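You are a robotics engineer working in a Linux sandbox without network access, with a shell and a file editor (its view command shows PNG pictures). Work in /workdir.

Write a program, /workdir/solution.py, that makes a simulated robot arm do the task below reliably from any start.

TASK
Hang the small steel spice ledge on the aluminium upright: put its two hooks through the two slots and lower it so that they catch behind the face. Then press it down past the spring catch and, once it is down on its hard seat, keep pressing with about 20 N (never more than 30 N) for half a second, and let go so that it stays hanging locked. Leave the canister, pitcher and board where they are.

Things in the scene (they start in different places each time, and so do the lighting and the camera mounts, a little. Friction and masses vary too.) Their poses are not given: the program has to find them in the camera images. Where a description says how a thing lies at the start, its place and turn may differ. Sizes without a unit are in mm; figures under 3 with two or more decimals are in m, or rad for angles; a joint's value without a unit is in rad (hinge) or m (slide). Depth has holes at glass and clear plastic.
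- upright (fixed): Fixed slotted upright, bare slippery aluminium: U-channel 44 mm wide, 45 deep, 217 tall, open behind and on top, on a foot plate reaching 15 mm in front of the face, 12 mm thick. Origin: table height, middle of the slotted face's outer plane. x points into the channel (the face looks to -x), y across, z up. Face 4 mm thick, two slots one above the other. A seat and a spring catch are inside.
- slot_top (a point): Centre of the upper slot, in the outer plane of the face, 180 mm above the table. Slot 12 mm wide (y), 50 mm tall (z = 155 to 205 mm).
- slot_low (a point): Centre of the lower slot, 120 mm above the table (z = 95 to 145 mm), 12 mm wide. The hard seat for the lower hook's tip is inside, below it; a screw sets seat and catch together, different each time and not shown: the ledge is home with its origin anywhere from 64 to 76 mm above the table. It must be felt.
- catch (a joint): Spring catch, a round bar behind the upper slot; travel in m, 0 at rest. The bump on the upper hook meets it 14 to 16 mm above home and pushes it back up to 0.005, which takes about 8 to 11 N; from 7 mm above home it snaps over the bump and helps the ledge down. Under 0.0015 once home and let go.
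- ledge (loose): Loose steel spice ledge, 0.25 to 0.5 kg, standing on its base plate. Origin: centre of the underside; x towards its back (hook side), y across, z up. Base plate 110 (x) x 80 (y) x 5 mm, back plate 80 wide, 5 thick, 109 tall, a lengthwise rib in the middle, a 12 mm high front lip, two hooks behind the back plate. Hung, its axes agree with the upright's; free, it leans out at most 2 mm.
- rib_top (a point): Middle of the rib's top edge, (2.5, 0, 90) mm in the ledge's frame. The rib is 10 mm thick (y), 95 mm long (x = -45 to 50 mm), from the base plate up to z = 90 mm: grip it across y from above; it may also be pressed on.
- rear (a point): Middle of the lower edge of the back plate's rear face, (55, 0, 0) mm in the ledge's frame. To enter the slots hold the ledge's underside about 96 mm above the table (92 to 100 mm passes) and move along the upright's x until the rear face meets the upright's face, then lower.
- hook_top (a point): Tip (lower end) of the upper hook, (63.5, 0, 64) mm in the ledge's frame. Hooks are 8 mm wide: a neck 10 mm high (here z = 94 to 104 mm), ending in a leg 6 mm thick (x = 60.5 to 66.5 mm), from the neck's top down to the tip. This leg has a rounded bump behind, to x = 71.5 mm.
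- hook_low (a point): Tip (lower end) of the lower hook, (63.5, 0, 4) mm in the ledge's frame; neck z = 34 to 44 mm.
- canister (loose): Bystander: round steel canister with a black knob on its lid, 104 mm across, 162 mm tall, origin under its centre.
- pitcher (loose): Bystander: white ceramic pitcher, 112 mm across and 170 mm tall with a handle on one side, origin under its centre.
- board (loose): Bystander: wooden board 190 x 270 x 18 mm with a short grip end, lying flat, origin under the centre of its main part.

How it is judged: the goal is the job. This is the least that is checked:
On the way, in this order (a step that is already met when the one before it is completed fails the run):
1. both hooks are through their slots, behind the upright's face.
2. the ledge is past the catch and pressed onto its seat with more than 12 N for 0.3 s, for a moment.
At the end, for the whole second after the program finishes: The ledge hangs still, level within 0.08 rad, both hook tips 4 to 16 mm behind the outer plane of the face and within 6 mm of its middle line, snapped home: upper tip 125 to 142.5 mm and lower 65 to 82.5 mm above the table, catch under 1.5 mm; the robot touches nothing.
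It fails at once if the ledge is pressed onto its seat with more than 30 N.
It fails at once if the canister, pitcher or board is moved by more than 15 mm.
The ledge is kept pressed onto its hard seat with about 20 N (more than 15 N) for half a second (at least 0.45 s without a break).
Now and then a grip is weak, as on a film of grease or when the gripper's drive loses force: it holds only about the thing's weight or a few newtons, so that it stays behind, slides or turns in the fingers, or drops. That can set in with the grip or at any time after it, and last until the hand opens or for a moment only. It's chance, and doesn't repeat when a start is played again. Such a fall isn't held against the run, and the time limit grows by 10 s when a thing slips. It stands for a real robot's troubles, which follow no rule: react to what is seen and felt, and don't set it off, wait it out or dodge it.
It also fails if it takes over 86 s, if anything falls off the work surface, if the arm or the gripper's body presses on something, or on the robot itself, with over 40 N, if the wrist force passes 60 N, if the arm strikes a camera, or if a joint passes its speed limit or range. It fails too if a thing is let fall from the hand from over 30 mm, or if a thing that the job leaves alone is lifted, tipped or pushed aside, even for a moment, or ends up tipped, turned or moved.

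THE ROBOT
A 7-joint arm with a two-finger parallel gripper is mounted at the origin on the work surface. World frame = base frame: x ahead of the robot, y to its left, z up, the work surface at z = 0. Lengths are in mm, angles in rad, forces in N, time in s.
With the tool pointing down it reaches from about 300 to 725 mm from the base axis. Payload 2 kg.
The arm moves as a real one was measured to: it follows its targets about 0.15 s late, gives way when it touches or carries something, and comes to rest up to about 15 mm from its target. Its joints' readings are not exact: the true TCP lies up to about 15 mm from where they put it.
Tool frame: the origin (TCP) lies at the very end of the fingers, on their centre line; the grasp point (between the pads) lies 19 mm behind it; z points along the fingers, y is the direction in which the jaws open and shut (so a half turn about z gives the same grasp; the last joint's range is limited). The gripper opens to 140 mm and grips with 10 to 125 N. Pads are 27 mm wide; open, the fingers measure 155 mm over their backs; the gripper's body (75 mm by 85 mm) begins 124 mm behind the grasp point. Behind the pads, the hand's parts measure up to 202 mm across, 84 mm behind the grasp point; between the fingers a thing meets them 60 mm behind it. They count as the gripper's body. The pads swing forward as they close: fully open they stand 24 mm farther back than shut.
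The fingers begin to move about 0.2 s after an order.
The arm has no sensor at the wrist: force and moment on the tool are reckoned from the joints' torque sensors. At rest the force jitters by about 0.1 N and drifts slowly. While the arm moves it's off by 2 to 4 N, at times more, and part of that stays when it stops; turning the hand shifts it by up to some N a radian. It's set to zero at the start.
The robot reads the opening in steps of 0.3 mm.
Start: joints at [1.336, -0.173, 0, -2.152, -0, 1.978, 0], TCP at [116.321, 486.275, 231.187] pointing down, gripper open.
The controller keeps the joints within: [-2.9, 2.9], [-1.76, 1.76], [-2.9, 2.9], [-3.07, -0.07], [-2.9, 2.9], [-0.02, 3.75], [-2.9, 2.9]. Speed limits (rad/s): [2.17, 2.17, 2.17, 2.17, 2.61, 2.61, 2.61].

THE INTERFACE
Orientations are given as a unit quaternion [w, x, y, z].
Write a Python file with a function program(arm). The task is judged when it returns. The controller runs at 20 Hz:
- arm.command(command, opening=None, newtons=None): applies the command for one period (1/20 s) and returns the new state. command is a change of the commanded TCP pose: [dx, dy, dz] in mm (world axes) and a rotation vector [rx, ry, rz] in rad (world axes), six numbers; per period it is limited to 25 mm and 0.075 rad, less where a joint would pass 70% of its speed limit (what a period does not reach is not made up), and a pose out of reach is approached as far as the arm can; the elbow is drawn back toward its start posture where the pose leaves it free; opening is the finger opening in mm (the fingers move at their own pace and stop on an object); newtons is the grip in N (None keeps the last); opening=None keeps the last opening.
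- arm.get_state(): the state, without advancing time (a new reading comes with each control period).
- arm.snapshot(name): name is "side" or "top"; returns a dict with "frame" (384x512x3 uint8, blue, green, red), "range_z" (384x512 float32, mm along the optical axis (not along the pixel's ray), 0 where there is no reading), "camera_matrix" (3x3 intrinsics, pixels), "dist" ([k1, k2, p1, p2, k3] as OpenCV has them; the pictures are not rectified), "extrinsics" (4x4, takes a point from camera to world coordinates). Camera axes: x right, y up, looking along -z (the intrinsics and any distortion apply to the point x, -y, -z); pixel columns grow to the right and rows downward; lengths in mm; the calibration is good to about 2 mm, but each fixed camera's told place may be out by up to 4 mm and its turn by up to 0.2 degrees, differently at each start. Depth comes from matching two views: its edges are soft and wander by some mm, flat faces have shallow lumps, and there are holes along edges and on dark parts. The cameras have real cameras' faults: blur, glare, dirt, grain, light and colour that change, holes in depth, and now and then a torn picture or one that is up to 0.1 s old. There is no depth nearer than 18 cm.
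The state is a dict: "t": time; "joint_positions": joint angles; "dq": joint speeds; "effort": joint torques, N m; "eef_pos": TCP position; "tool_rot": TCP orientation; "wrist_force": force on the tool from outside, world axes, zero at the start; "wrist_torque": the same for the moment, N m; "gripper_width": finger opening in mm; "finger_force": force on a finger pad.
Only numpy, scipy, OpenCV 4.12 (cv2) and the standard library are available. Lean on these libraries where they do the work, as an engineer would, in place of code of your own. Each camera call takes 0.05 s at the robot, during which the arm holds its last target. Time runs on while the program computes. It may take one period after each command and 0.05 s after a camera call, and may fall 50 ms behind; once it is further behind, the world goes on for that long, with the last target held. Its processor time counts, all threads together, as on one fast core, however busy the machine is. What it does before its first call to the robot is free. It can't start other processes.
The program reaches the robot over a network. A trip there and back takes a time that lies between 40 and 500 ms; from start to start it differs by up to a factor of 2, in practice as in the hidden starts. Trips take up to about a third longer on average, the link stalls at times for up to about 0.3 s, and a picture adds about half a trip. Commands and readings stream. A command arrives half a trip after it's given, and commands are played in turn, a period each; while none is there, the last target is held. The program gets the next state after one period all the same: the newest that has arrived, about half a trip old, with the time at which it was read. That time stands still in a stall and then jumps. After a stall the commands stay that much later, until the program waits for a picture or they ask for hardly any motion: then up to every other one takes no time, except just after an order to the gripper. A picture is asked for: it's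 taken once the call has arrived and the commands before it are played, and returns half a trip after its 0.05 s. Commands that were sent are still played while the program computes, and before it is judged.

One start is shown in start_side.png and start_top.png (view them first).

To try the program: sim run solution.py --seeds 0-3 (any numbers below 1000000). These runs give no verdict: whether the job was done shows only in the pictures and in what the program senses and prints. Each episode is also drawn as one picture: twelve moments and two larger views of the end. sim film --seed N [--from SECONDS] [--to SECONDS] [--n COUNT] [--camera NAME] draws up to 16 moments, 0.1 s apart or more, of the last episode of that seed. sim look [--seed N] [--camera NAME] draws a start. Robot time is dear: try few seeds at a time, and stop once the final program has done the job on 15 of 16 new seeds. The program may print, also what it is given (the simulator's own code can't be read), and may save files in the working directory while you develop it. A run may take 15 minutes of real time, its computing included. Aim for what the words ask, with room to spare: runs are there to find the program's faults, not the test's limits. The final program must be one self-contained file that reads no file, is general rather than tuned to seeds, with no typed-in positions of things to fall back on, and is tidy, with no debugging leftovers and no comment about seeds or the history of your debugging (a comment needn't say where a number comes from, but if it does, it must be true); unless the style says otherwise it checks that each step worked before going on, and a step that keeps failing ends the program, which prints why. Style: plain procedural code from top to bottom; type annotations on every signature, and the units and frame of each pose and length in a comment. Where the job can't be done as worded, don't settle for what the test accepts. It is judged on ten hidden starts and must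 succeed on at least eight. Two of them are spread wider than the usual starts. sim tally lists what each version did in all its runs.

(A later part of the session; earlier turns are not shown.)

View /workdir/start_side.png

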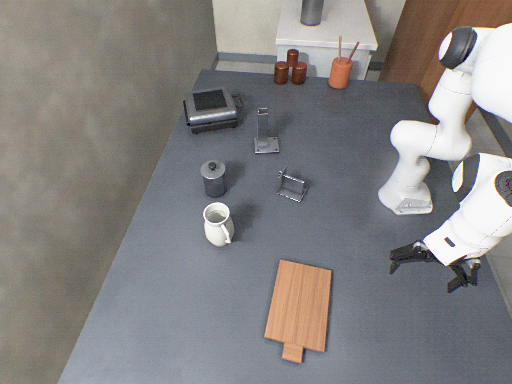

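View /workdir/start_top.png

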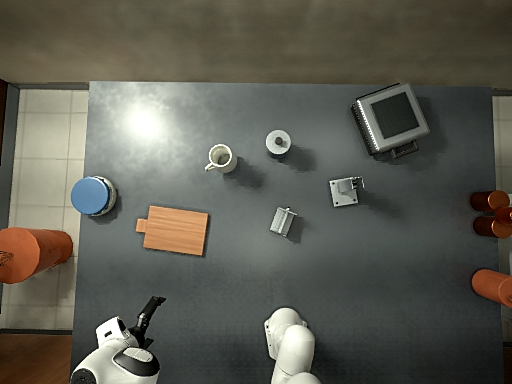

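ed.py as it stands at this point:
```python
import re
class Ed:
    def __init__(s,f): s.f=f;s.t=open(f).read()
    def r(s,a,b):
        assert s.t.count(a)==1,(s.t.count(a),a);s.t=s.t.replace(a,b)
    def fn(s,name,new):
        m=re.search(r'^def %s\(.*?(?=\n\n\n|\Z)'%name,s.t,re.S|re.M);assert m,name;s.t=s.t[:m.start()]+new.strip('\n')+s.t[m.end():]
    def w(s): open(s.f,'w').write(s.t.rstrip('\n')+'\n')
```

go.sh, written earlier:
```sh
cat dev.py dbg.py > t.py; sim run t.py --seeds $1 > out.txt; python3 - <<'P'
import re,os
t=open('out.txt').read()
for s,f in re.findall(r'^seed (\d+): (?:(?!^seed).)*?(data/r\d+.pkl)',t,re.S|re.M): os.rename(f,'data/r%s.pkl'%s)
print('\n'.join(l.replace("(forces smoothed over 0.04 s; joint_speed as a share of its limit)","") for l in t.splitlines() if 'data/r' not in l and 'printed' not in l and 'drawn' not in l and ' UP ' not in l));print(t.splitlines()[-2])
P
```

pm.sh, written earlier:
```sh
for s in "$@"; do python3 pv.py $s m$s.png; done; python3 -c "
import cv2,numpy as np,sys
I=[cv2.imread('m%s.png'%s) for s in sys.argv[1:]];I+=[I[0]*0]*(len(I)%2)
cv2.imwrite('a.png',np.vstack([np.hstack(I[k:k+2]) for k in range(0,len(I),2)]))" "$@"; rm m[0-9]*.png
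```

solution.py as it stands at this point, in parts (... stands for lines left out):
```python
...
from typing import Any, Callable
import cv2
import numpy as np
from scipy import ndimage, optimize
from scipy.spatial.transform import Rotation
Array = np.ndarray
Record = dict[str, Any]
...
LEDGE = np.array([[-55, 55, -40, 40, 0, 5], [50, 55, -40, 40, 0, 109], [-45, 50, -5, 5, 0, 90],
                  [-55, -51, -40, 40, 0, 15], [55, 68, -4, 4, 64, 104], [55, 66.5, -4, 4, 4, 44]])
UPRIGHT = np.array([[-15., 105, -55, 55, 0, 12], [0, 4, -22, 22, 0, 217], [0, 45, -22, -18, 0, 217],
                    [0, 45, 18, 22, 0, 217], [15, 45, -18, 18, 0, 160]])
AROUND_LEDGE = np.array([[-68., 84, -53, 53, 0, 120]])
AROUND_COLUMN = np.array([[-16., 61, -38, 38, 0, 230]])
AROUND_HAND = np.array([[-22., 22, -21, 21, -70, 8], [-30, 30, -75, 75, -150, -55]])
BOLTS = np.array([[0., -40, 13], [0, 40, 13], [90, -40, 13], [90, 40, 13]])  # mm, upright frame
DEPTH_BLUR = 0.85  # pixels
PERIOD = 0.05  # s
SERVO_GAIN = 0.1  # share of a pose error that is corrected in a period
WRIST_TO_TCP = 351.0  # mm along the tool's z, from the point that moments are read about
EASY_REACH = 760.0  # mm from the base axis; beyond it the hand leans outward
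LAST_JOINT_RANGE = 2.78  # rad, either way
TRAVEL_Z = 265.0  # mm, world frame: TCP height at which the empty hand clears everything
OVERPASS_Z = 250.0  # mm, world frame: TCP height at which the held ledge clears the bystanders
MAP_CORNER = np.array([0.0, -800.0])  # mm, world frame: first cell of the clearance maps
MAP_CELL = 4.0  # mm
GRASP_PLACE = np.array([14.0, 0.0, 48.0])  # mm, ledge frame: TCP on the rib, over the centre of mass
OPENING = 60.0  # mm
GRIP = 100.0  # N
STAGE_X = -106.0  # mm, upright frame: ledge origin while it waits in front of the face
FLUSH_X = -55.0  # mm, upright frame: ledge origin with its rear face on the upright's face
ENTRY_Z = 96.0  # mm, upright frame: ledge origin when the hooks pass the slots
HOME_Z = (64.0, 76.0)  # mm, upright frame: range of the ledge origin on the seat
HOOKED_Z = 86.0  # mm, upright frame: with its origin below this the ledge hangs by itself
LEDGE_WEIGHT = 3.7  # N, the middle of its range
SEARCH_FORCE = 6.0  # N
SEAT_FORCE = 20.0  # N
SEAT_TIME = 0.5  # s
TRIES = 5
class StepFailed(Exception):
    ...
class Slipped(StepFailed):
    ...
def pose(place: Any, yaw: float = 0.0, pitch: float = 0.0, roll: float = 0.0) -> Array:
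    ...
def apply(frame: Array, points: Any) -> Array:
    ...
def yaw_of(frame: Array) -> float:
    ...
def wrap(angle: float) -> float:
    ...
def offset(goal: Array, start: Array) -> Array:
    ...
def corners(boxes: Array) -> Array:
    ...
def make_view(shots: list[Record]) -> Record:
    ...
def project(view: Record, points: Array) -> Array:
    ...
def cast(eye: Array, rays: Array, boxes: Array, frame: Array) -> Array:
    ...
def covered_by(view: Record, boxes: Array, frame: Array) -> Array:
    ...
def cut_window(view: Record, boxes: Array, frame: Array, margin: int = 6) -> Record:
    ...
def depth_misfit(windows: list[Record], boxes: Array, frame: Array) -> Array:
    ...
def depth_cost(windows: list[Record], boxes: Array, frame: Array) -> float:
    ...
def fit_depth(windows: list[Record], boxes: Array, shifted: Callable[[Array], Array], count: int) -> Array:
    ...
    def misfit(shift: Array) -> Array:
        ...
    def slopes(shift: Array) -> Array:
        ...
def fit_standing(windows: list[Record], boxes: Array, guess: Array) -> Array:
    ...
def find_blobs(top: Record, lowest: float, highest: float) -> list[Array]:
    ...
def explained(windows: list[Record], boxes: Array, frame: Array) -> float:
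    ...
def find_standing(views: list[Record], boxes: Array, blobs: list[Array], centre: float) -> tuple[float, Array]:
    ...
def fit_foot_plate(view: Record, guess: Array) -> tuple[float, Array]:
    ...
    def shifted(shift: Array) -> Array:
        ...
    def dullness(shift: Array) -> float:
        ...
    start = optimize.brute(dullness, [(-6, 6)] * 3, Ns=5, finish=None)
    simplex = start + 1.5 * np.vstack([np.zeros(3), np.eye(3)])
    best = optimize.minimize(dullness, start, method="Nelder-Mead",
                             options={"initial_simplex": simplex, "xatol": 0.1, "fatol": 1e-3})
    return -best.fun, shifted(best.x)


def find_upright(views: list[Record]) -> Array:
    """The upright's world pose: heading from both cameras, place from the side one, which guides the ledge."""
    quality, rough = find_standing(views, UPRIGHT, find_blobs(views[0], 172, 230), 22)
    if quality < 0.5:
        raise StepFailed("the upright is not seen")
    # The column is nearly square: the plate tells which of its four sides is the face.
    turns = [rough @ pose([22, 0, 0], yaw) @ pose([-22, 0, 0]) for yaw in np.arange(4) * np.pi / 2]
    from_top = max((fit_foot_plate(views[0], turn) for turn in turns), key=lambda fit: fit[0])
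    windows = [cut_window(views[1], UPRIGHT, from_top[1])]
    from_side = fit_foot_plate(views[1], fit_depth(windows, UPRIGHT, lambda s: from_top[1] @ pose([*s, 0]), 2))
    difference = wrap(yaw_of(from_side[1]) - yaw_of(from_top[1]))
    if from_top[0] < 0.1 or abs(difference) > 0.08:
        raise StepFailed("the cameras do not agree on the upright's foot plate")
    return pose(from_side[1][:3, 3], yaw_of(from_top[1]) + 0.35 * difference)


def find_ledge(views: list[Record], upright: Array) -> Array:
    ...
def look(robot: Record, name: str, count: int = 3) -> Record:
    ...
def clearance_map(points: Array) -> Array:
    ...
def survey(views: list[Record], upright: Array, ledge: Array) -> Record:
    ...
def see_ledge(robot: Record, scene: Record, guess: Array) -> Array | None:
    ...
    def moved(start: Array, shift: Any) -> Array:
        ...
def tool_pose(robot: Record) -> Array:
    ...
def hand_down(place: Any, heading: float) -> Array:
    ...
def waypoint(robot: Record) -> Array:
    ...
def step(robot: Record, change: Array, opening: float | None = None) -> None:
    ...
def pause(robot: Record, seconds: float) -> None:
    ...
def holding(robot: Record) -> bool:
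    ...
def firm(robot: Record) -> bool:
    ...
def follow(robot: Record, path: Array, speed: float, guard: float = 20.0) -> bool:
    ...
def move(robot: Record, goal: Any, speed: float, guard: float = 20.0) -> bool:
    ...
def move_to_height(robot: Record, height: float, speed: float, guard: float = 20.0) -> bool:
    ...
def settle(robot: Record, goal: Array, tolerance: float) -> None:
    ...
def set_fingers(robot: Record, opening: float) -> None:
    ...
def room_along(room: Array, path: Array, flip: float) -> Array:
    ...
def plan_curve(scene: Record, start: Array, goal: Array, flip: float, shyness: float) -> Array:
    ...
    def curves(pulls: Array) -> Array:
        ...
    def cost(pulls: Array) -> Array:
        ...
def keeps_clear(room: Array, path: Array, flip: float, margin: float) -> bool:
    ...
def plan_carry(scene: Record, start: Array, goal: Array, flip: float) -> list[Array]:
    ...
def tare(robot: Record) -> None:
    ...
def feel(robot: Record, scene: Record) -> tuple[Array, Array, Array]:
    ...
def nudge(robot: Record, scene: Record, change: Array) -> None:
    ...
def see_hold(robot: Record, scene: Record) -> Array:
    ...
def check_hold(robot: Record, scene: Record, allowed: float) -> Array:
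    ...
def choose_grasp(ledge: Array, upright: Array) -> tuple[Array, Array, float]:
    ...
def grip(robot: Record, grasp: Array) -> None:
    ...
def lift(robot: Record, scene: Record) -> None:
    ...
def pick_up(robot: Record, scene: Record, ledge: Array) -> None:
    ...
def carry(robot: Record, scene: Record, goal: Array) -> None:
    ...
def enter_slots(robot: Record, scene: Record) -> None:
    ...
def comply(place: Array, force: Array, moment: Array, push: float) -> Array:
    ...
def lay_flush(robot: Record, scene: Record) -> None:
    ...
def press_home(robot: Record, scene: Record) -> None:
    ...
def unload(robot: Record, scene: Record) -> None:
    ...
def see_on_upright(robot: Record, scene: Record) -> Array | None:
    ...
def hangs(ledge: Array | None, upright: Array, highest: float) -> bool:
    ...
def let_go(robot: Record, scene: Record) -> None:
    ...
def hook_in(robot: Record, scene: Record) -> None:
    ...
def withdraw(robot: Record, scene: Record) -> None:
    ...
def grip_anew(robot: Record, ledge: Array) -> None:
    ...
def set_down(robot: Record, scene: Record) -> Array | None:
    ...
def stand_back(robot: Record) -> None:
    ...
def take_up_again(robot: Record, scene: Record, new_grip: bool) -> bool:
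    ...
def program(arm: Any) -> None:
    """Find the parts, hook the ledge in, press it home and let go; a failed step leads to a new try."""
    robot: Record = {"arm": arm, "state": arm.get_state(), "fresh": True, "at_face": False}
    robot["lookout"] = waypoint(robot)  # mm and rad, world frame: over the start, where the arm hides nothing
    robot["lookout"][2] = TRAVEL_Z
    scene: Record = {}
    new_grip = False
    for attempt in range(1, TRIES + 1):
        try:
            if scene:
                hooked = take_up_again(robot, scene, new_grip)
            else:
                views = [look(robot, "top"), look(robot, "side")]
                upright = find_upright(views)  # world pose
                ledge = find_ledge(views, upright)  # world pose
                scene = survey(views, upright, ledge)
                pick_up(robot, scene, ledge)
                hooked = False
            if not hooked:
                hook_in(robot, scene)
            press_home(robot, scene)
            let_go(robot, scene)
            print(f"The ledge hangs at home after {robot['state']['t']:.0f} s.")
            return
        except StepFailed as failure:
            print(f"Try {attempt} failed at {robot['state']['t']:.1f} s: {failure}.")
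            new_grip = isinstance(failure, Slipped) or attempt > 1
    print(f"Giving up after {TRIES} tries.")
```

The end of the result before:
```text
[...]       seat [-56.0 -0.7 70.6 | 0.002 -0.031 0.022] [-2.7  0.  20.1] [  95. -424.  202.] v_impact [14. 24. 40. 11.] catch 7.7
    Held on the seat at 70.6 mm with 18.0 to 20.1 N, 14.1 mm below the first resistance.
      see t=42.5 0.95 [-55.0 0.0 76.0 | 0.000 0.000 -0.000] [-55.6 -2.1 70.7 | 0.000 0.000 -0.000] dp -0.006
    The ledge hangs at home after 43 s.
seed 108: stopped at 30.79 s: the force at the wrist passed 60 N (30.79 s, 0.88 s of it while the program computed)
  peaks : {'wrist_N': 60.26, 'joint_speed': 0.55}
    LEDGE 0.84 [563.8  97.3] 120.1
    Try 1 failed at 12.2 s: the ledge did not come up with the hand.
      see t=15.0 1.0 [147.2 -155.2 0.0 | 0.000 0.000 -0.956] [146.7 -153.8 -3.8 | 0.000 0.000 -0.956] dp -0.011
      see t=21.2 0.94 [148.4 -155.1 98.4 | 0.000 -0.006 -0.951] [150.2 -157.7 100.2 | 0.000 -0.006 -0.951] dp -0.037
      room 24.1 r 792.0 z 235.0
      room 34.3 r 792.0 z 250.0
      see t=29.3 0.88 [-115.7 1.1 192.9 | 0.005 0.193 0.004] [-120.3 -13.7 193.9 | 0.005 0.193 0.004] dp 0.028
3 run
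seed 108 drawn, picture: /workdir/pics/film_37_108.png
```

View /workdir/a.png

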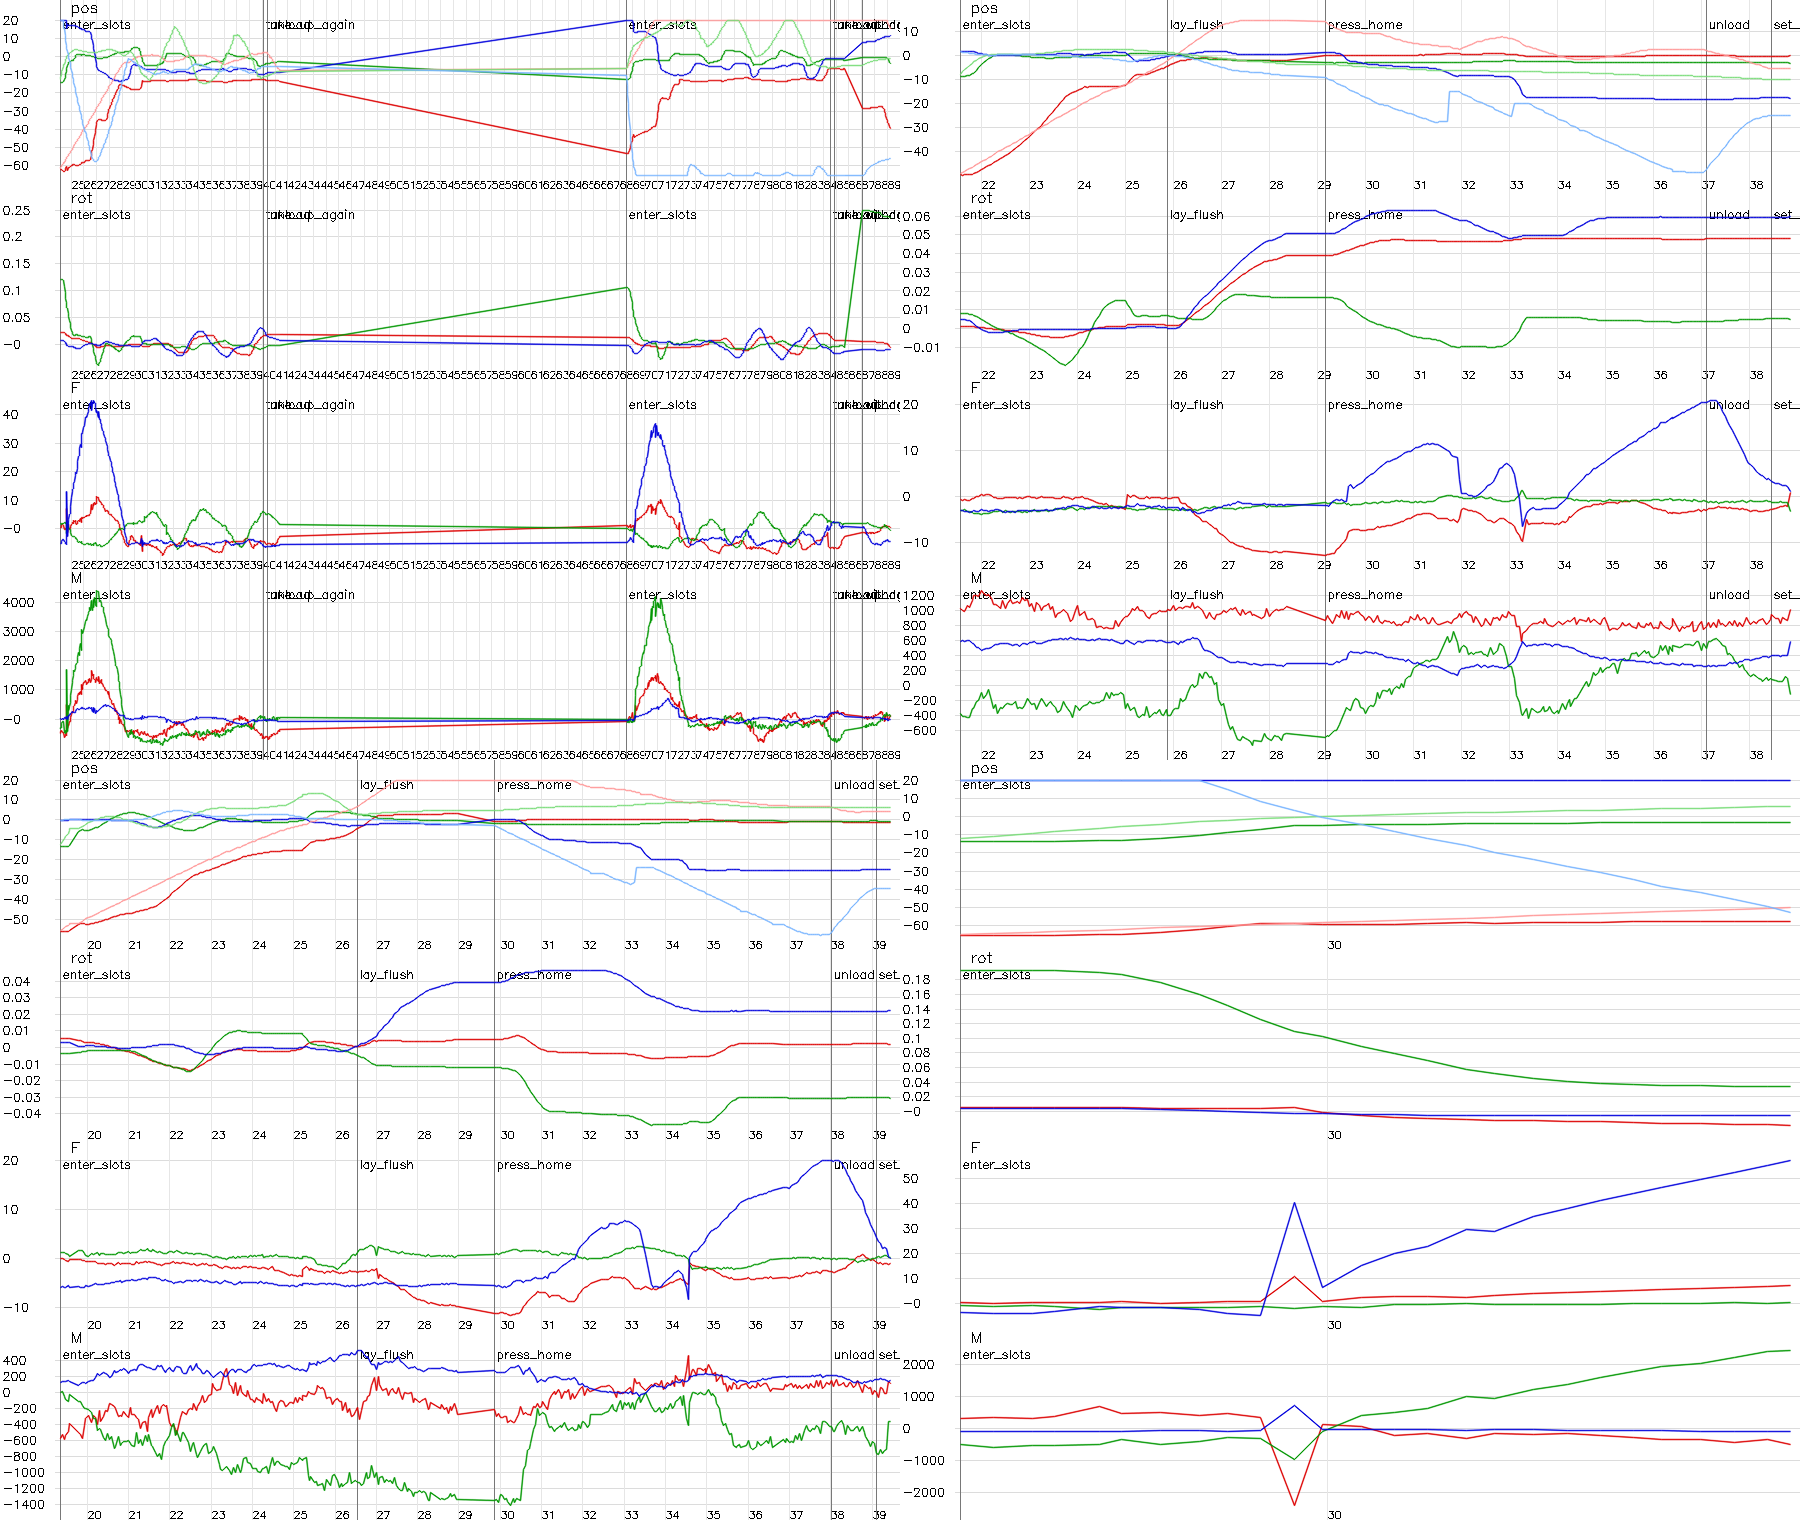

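```bash
cd /workdir; python3 - <<'E'
from ed import Ed
e=Ed('dev.py')
e.r("    enter_slots(robot, scene)\n","    approach(robot, scene)\n    enter_slots(robot, scene)\n")
e.r('''        change = SERVO_GAIN * (aim - place)
''','''        change = SERVO_GAIN * (aim - place)
        change[1:3] += 0.3 * (force - np.clip(force, -6, 6))[1:]
''')
e.w()
from dev import *
import pickle
np.set_printoptions(suppress=True,linewidth=200)
d=pickle.load(open('data/r108.pkl','rb'));vs=[make_view(x[1]) for x in d['SHOTS'][:2]];sc=d['SC'];U=sc['upright'];print(U[:3,3],yaw_of(U))
print([round(float(room_along(sc['bystander_room'],np.r_[apply(U,GRASP_PLACE+[x,0,96]),yaw_of(U)][None],0)[0])) for x in(-106,-95,-85,-78,-72,-55)])
P=apply(np.linalg.inv(U),vs[0]['points'][vs[0]['depth']>0])
from scipy.stats import binned_statistic_2d as b
print(np.nan_to_num(b(P[:,0],P[:,1],P[:,2],'max',[np.arange(-220,1,10),np.arange(-160,81,10)])[0],nan=-1).astype(int))
E
```

View /workdir/pics/film_37_108.png

```text
[697.02837762 -68.38666815   0.        ] 3.053765964276424
[0, 0, 0, 0, 0, 0]
[[  1   0   2   2   4   0   8  18  31  42  -1  -1  -1  34  16  10   0   0   3  -1   3   3   0   2]
 [  0  -1   1   3   4  14  13  33  46  -1  89  67  -1  57  38  24   3   0   0   0   1   0   3   2]
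 [  0  -1   1  -2   4  23  24  -1  -1 107 104  99  -1  -1  52  37  27   2   3  -1  -1  -1   5   3]
 [ -3   1   0  -2   1  40  -1  -1 106 122 124 118 103  89  90  -1  33  12   1   0   0   1   0   0]
 [  0   1   0  -1   3  37  -1 120 132 136 133 132 124 119  95  -1  35   4   2   0   0   2  -1   0]
 [  3   5   3   2   8  91 118 136 136 133 133 134 131 130 115  -1  -1   5   2   0  -1  -1   2   2]
 [  0   2   5   2   2 112 131 135 135 146 144 134 131 130 120  -1  -1  22   0   2   1   0   0   0]
 [  0   3   6   1   5 131 133 135 134 155 160 153 135 131 130 107  -1   5   4   0   2   0   1   0]
 [  1   3   4   2  16 128 134 138 146 158 165 157 132 130 131 125  47  11   1   0   0   1   1   0]
 [  2   5   5   3  17 130 133 132 148 163 163 149 131 133 131 111  40   3   1   2  -2   0   2   1]
 [  2   2   2   0   1 131 133 133 136 157 146 136 133 133 132  79   3   5   5   4  -3  -5   5   4]
 [  1   0   3   0   4 130 134 137 133 134 134 130 138 132 123   0   0   2   8   4  -1   1   2   1]
 [  2   0   2   1   2  43 133 132 133 136 134 136 134 131   3   3   0   2   2   1   0  -2   0   0]
 [  0  -3  -2   2   2   0  82 127 136 137 138 135 131   3   1   0  -2  -1   0   2  -1  -2   0   4]
 [ -1   0  -1   0   0   0   4  -1  77 118 119   1   3   4  -3  -4   0   1  -1  -2  -5  -1   0   0]
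 [  3   2   1   0   1  -1   0   1   0   2   1  -2   2   4   5   0   4   0  -2   0   2  -2  -1   2]
 [  2   4   0  -2   0   0   0   5   3   2   3   2   0   5   0   1   0   2  -2   0   2   0   0   2]
 [  7   5   3   2   1   2   1   3   1   4   1   0   2   1   6   1  -1   4   5   2  18   2  11   1]
 [  1   1   0   4   7   1   4   3   1   2   1  -1  -1   1   1   5  35  -1  51  53  48  22  -1   8]
 [  1   2   2   2   3   6   1   4   0   6   2  -1   0   0   2  11  12  -1  -1  95  -1  54  38   7]
 [  5   6   3   3   0   1   1   1   3   3   1  11   8   3   8  43  -1 151 134 126 103  -1  40   2]
 [  6   5   2   4   2   3   5   6   2   2   2  15  17  13 101  -1 177 192 183 155  -1  -1  28  16]]
```

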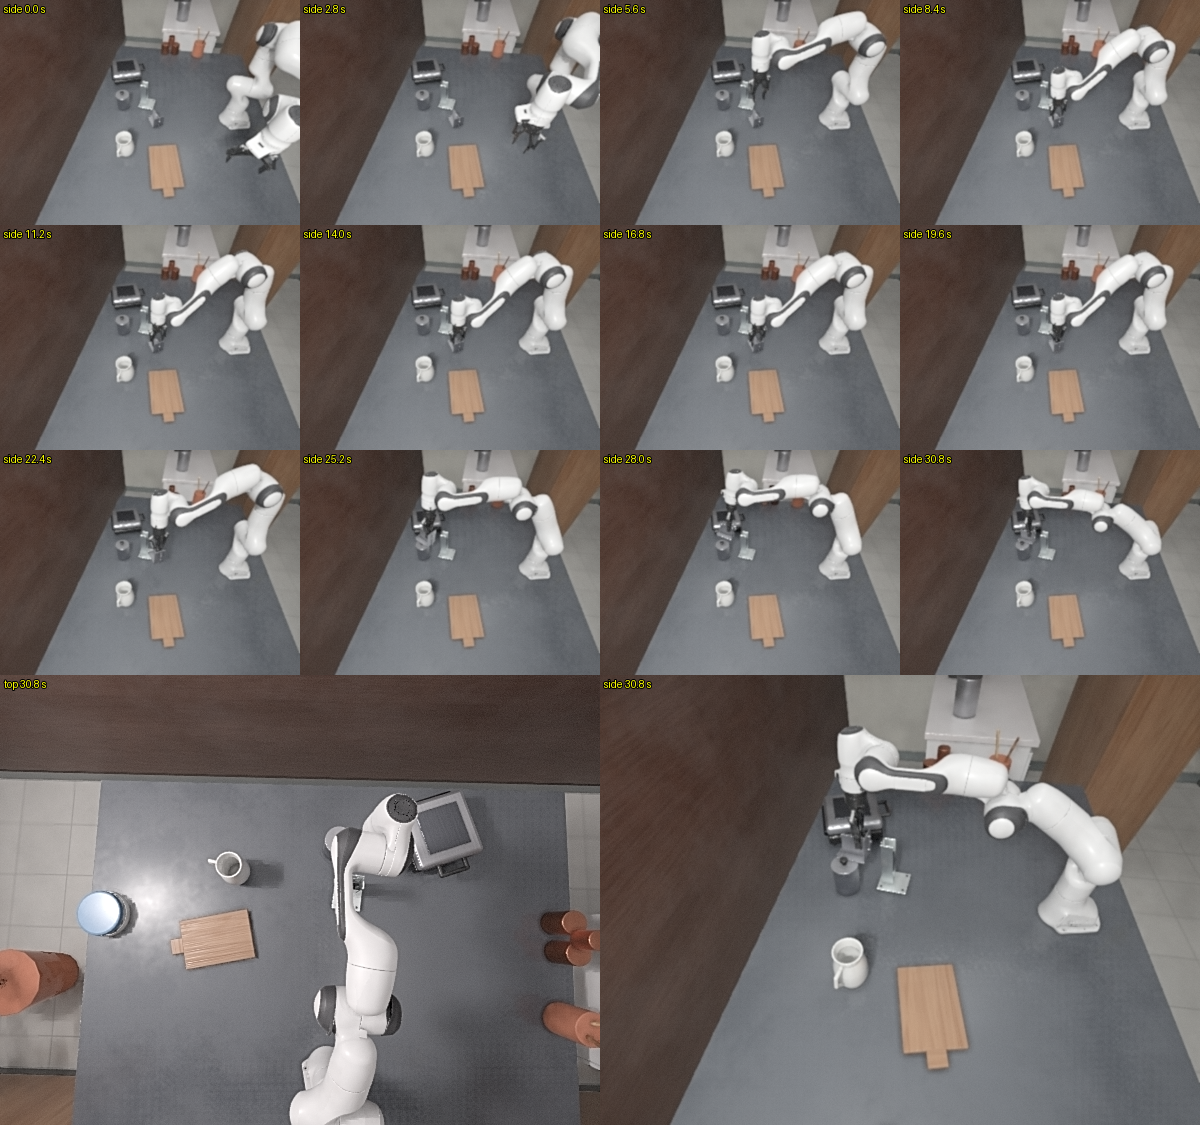

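```bash
cd /workdir; python3 - <<'E'
from ed import Ed
e=Ed('dev.py')
e.r('''def find_upright(views: list[Record]) -> Array:
    """The upright's world pose: heading from both cameras, place from the side one, which guides the ledge."""''','''def find_upright(views: list[Record]) -> list[Array]:
    """The upright's world pose as the top and the side camera place it, with a common heading."""''')
e.r("return pose(from_side[1][:3, 3], yaw_of(from_top[1]) + 0.35 * difference)","return [pose(found[:3, 3], yaw_of(from_top[1]) + 0.35 * difference) for _, found in (from_top, from_side)]")
e.fn('survey','''
def survey(views: list[Record], uprights: list[Array], ledge: Array) -> Record:
    """What stays put, given the world poses of the upright (see find_upright) and of the ledge.

    That is the upright's world pose, clearance maps, the side camera's backdrop (depth, mm) and the
    world pose at which the ledge waits before the face, above anything that stands near. All is placed
    as the side camera sees it, since that camera guides the ledge.
    """
    top, side = views
    upright = uprights[1]
    known = covered_by(top, AROUND_LEDGE, ledge) | covered_by(top, AROUND_COLUMN, uprights[0])
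    raised = (top["depth"] > 0) & (top["points"][..., 2] > 12) & (top["points"][..., 2] < 240) & ~known
    others = apply(np.linalg.inv(uprights[0]), top["points"][ndimage.binary_opening(raised)])  # mm, upright frame
    x, y, z = others.T
    print('  block',np.sum((-122 < x) & (x < -40) & (np.abs(y) < 36) & (z > 100)),(uprights[1]-uprights[0])[:2,3].round(1)) #DBG
    if np.sum((-122 < x) & (x < -40) & (np.abs(y) < 36) & (z > 100)) > 5:
        raise StepFailed("something that must not be moved stands where the ledge has to go")
    near_stage = (STAGE_X - 88 < x) & (x < -62) & (np.abs(y) < 72)
    stage_z = max(ENTRY_Z, z[near_stage].max(initial=0) + 22)  # mm above the table
    # Footprints as points, mm in the world frame.
    things = apply(upright, others)
    column = apply(upright, np.mgrid[0:76:3, -22:23:4, 0:1].reshape(3, -1).T)  # with the middle of the plate
    plate = apply(upright, np.mgrid[-15:106:4, -55:56:5, 0:1].reshape(3, -1).T)
    table = -side["camera"][2, 3] / side["rays"][..., 2]  # depth of the bare table, mm
    backdrop = np.where((side["depth"] > 0) & ~covered_by(side, AROUND_LEDGE, ledge), side["depth"], table)
    return {"upright": upright, "waiting": upright @ pose([STAGE_X, 0, stage_z]),
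            "backdrop": backdrop.astype(np.float32), "column_room": clearance_map(column),
            "bystander_room": clearance_map(things[z > 65]), "table_room": clearance_map(np.vstack([things, plate]))}
''')
e.r('''                upright = find_upright(views)  # world pose
                ledge = find_ledge(views, upright)  # world pose
                scene = survey(views, upright, ledge)''','''                uprights = find_upright(views)  # world poses
                ledge = find_ledge(views, uprights[0])  # world pose
                scene = survey(views, uprights, ledge)''')
e.fn('hand_down','''
def lean_at(place: Any) -> float:
    """How far (rad) the hand leans outward with its TCP at a place (mm, world frame), to keep the elbow bent."""
    return max(np.hypot(place[0], place[1]) - EASY_REACH + 0.35 * max(place[2] - 150, 0), 0) / 330


def hand_down(place: Any, heading: float) -> Array:
    """World pose of the tool pointing down, but for its lean, at a place (mm, world frame) and heading (rad)."""
    result = pose(place, heading, roll=np.pi)
    axis = np.array([place[1], -place[0], 0]) / np.hypot(place[0], place[1])
    result[:3, :3] = Rotation.from_rotvec(lean_at(place) * axis).as_matrix() @ result[:3, :3]
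    return result
''')
e.r('''    for height in (scene["waiting"][2, 3], ENTRY_Z):  # mm, upright frame
''','''    gates = [(GATE_X, scene["waiting"][2, 3])]  # x and z, mm, upright frame
    if gates[0][1] > ENTRY_Z:
        gates.append((GATE_X + 5, ENTRY_Z))
    for x, z in gates:
''')
e.r('''            error = np.array([GATE_X, 0, height, 0, 0, 0]) - place''','''            lean = lean_at(robot["state"]["eef_pos"])
            error = np.array([x - 90 * lean, 0, z, 0, lean, 0]) - place''')
e.w()
E
sed -i 's/^_p=program/_p=program/' dbg.py; bash go.sh 100-100; bash go.sh 108-111; bash pm.sh 100 109 110 111
```

View /workdir/a.png

```text
seed 100: ran (50.78 s, 0.94 s of it while the program computed)
  peaks : {'wrist_N': 15.91, 'joint_speed': 0.43}
    LEDGE 0.77 [563.8  69. ] 95.2
      block 0 [3.8 9.5]
      see t=14.8 0.9 [152.1 -338.2 91.4 | -0.023 0.008 -1.202] [158.6 -337.9 92.6 | -0.023 0.008 -1.202] dp 0.003
      room 21.6 r 785.0 z 193.0
      room 33.2 r 785.0 z 250.0
      see t=23.6 0.92 [-113.3 0.7 147.1 | 0.025 0.125 0.006] [-116.3 -13.0 145.0 | 0.025 0.125 0.006] dp -0.012
      see t=35.0 0.95 [-57.0 1.2 97.7 | 0.008 0.026 0.004] [-56.5 -0.1 101.6 | 0.008 0.026 0.004] dp -0.015
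      seat [-56.0 -0.9 77.9 | 0.004 0.007 0.005] [-1.1 -0.6 20.2] [ 10. 409. -46.] v_impact [1. 1. 0. 1.] catch 10.5
    Held on the seat at 77.9 mm with 17.8 to 20.3 N, 16.2 mm below the first resistance.
      see t=49.3 0.94 [-55.0 -0.0 76.0 | 0.000 0.000 -0.000] [-55.1 -0.8 76.7 | 0.000 0.000 -0.000] dp -0.041
    The ledge hangs at home after 49 s.
1 run
seed 100 drawn, picture: /workdir/pics/film_38_100.png
seed 108: ran (8.65 s, 1.65 s of it while the program computed)
  peaks : {'wrist_N': 0.04, 'joint_speed': 0.0}
    LEDGE 0.84 [563.8  97.3] 120.1
      block 24 [2.  5.8]
    Try 1 failed at 1.2 s: something that must not be moved stands where the ledge has to go.
    LEDGE 0.88 [563.4  97. ] 119.3
      block 22 [2.  5.8]
    Try 2 failed at 2.7 s: something that must not be moved stands where the ledge has to go.
    LEDGE 0.87 [563.6  97.1] 119.8
      block 25 [2.  5.9]
    Try 3 failed at 4.2 s: something that must not be moved stands where the ledge has to go.
    LEDGE 0.86 [563.2  97.7] 119.8
      block 25 [2.3 6. ]
    Try 4 failed at 5.5 s: something that must not be moved stands where the ledge has to go.
    LEDGE 0.91 [563.7  97.5] 119.8
      block 27 [1.9 5.8]
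    Try 5 failed at 7.0 s: something that must not be moved stands where the ledge has to go.
    Giving up after 5 tries.
seed 109: ran (48.01 s, 0.92 s of it while the program computed)
  peaks : {'wrist_N': 15.55, 'joint_speed': 0.38}
    LEDGE 0.68 [425.5  95.8] 27.8
      block 0 [-0.7 16.2]
      see t=15.9 0.93 [281.6 -259.5 96.4 | -0.016 -0.005 -2.436] [285.3 -274.1 96.7 | -0.016 -0.005 -2.436] dp -0.002
      room 33.9 r 796.0 z 187.0
      room 28.5 r 796.0 z 187.0
      see t=24.0 0.92 [-114.9 3.3 144.7 | 0.028 0.164 0.006] [-97.8 -12.4 137.9 | 0.028 0.164 0.006] dp -0.006
      see t=33.0 0.92 [-57.6 6.6 98.3 | 0.015 0.039 -0.005] [-57.4 2.4 100.5 | 0.015 0.039 -0.005] dp -0.022
      seat [-56.9 -0.2 71.1 | -0.000 0.021 -0.000] [-3.5  0.1 19.2] [237. 409.  -1.] v_impact [34. 51. 64. 32.] catch 13.1
    Held on the seat at 71.1 mm with 18.1 to 19.2 N, 16.2 mm below the first resistance.
      see t=46.5 0.93 [-55.0 -0.0 76.0 | 0.000 0.000 0.000] [-55.3 1.6 68.9 | 0.000 0.000 0.000] dp -0.035
    The ledge hangs at home after 47 s.
seed 110: ran (40.58 s, 0.98 s of it while the program computed)
  peaks : {'wrist_N': 15.74, 'joint_speed': 0.31}
    LEDGE 0.72 [504.5 -22.9] -99.3
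      block 0 [11.8 -4.6]
      see t=13.4 0.95 [46.4 -193.7 97.1 | 0.017 0.028 1.416] [48.8 -194.2 97.3 | 0.017 0.028 1.416] dp 0.014
      room 32.8 r 684.0 z 144.0
      room 120.4 r 684.0 z 144.0
      see t=19.2 0.89 [-108.3 -5.2 94.9 | -0.022 -0.005 -0.007] [-105.9 -12.2 93.3 | -0.022 -0.005 -0.007] dp -0.033
      see t=25.5 0.88 [-55.9 0.4 97.6 | 0.005 0.025 0.003] [-52.6 -1.0 98.5 | 0.005 -0.040 0.003] dp -0.066
      seat [-55.7 -2.9 67.0 | 0.013 -0.023 0.010] [-3.1 -0.6 19.5] [ 196. -384.   41.] v_impact [31. 44. 60. 79.] catch 11.3
    Held on the seat at 67.0 mm with 17.8 to 19.7 N, 15.7 mm below the first resistance.
      see t=39.1 0.92 [-55.0 0.0 76.0 | 0.000 0.000 0.000] [-55.2 -1.6 67.3 | 0.000 0.000 0.000] dp -0.058
    The ledge hangs at home after 39 s.
seed 111: ran (46.78 s, 0.97 s of it while the program computed)
  peaks : {'wrist_N': 14.85, 'joint_speed': 0.37}
    LEDGE 0.82 [482.7 266.6] 56.8
      block 0 [6.6 7.2]
      see t=15.5 0.92 [70.4 -570.0 90.7 | -0.019 -0.010 -2.242] [75.4 -574.6 91.1 | -0.019 -0.010 -2.242] dp 0.013
      room 32.4 r 755.0 z 186.0
      room 29.6 r 755.0 z 186.0
      see t=23.5 0.83 [-108.6 1.1 137.6 | 0.010 0.028 0.003] [-112.0 -15.1 135.8 | 0.010 0.028 0.003] dp -0.001
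      see t=33.3 0.88 [-54.2 3.1 97.3 | 0.007 0.017 0.005] [-54.4 3.3 98.7 | 0.007 0.017 0.005] dp -0.039
      seat [-56.9 3.3 73.6 | 0.009 0.033 -0.001] [-3.6 -0.5 18.7] [199. 255. -30.] v_impact [42. 53. 61. 40.] catch 12.9
    Held on the seat at 73.6 mm with 18.0 to 18.9 N, 15.1 mm below the first resistance.
      see t=45.3 0.92 [-55.0 0.0 76.0 | 0.000 0.000 0.000] [-55.2 2.0 73.0 | 0.000 0.000 0.000] dp -0.036
    The ledge hangs at home after 45 s.
4 run
seed 111 drawn, picture: /workdir/pics/film_42_111.png
```

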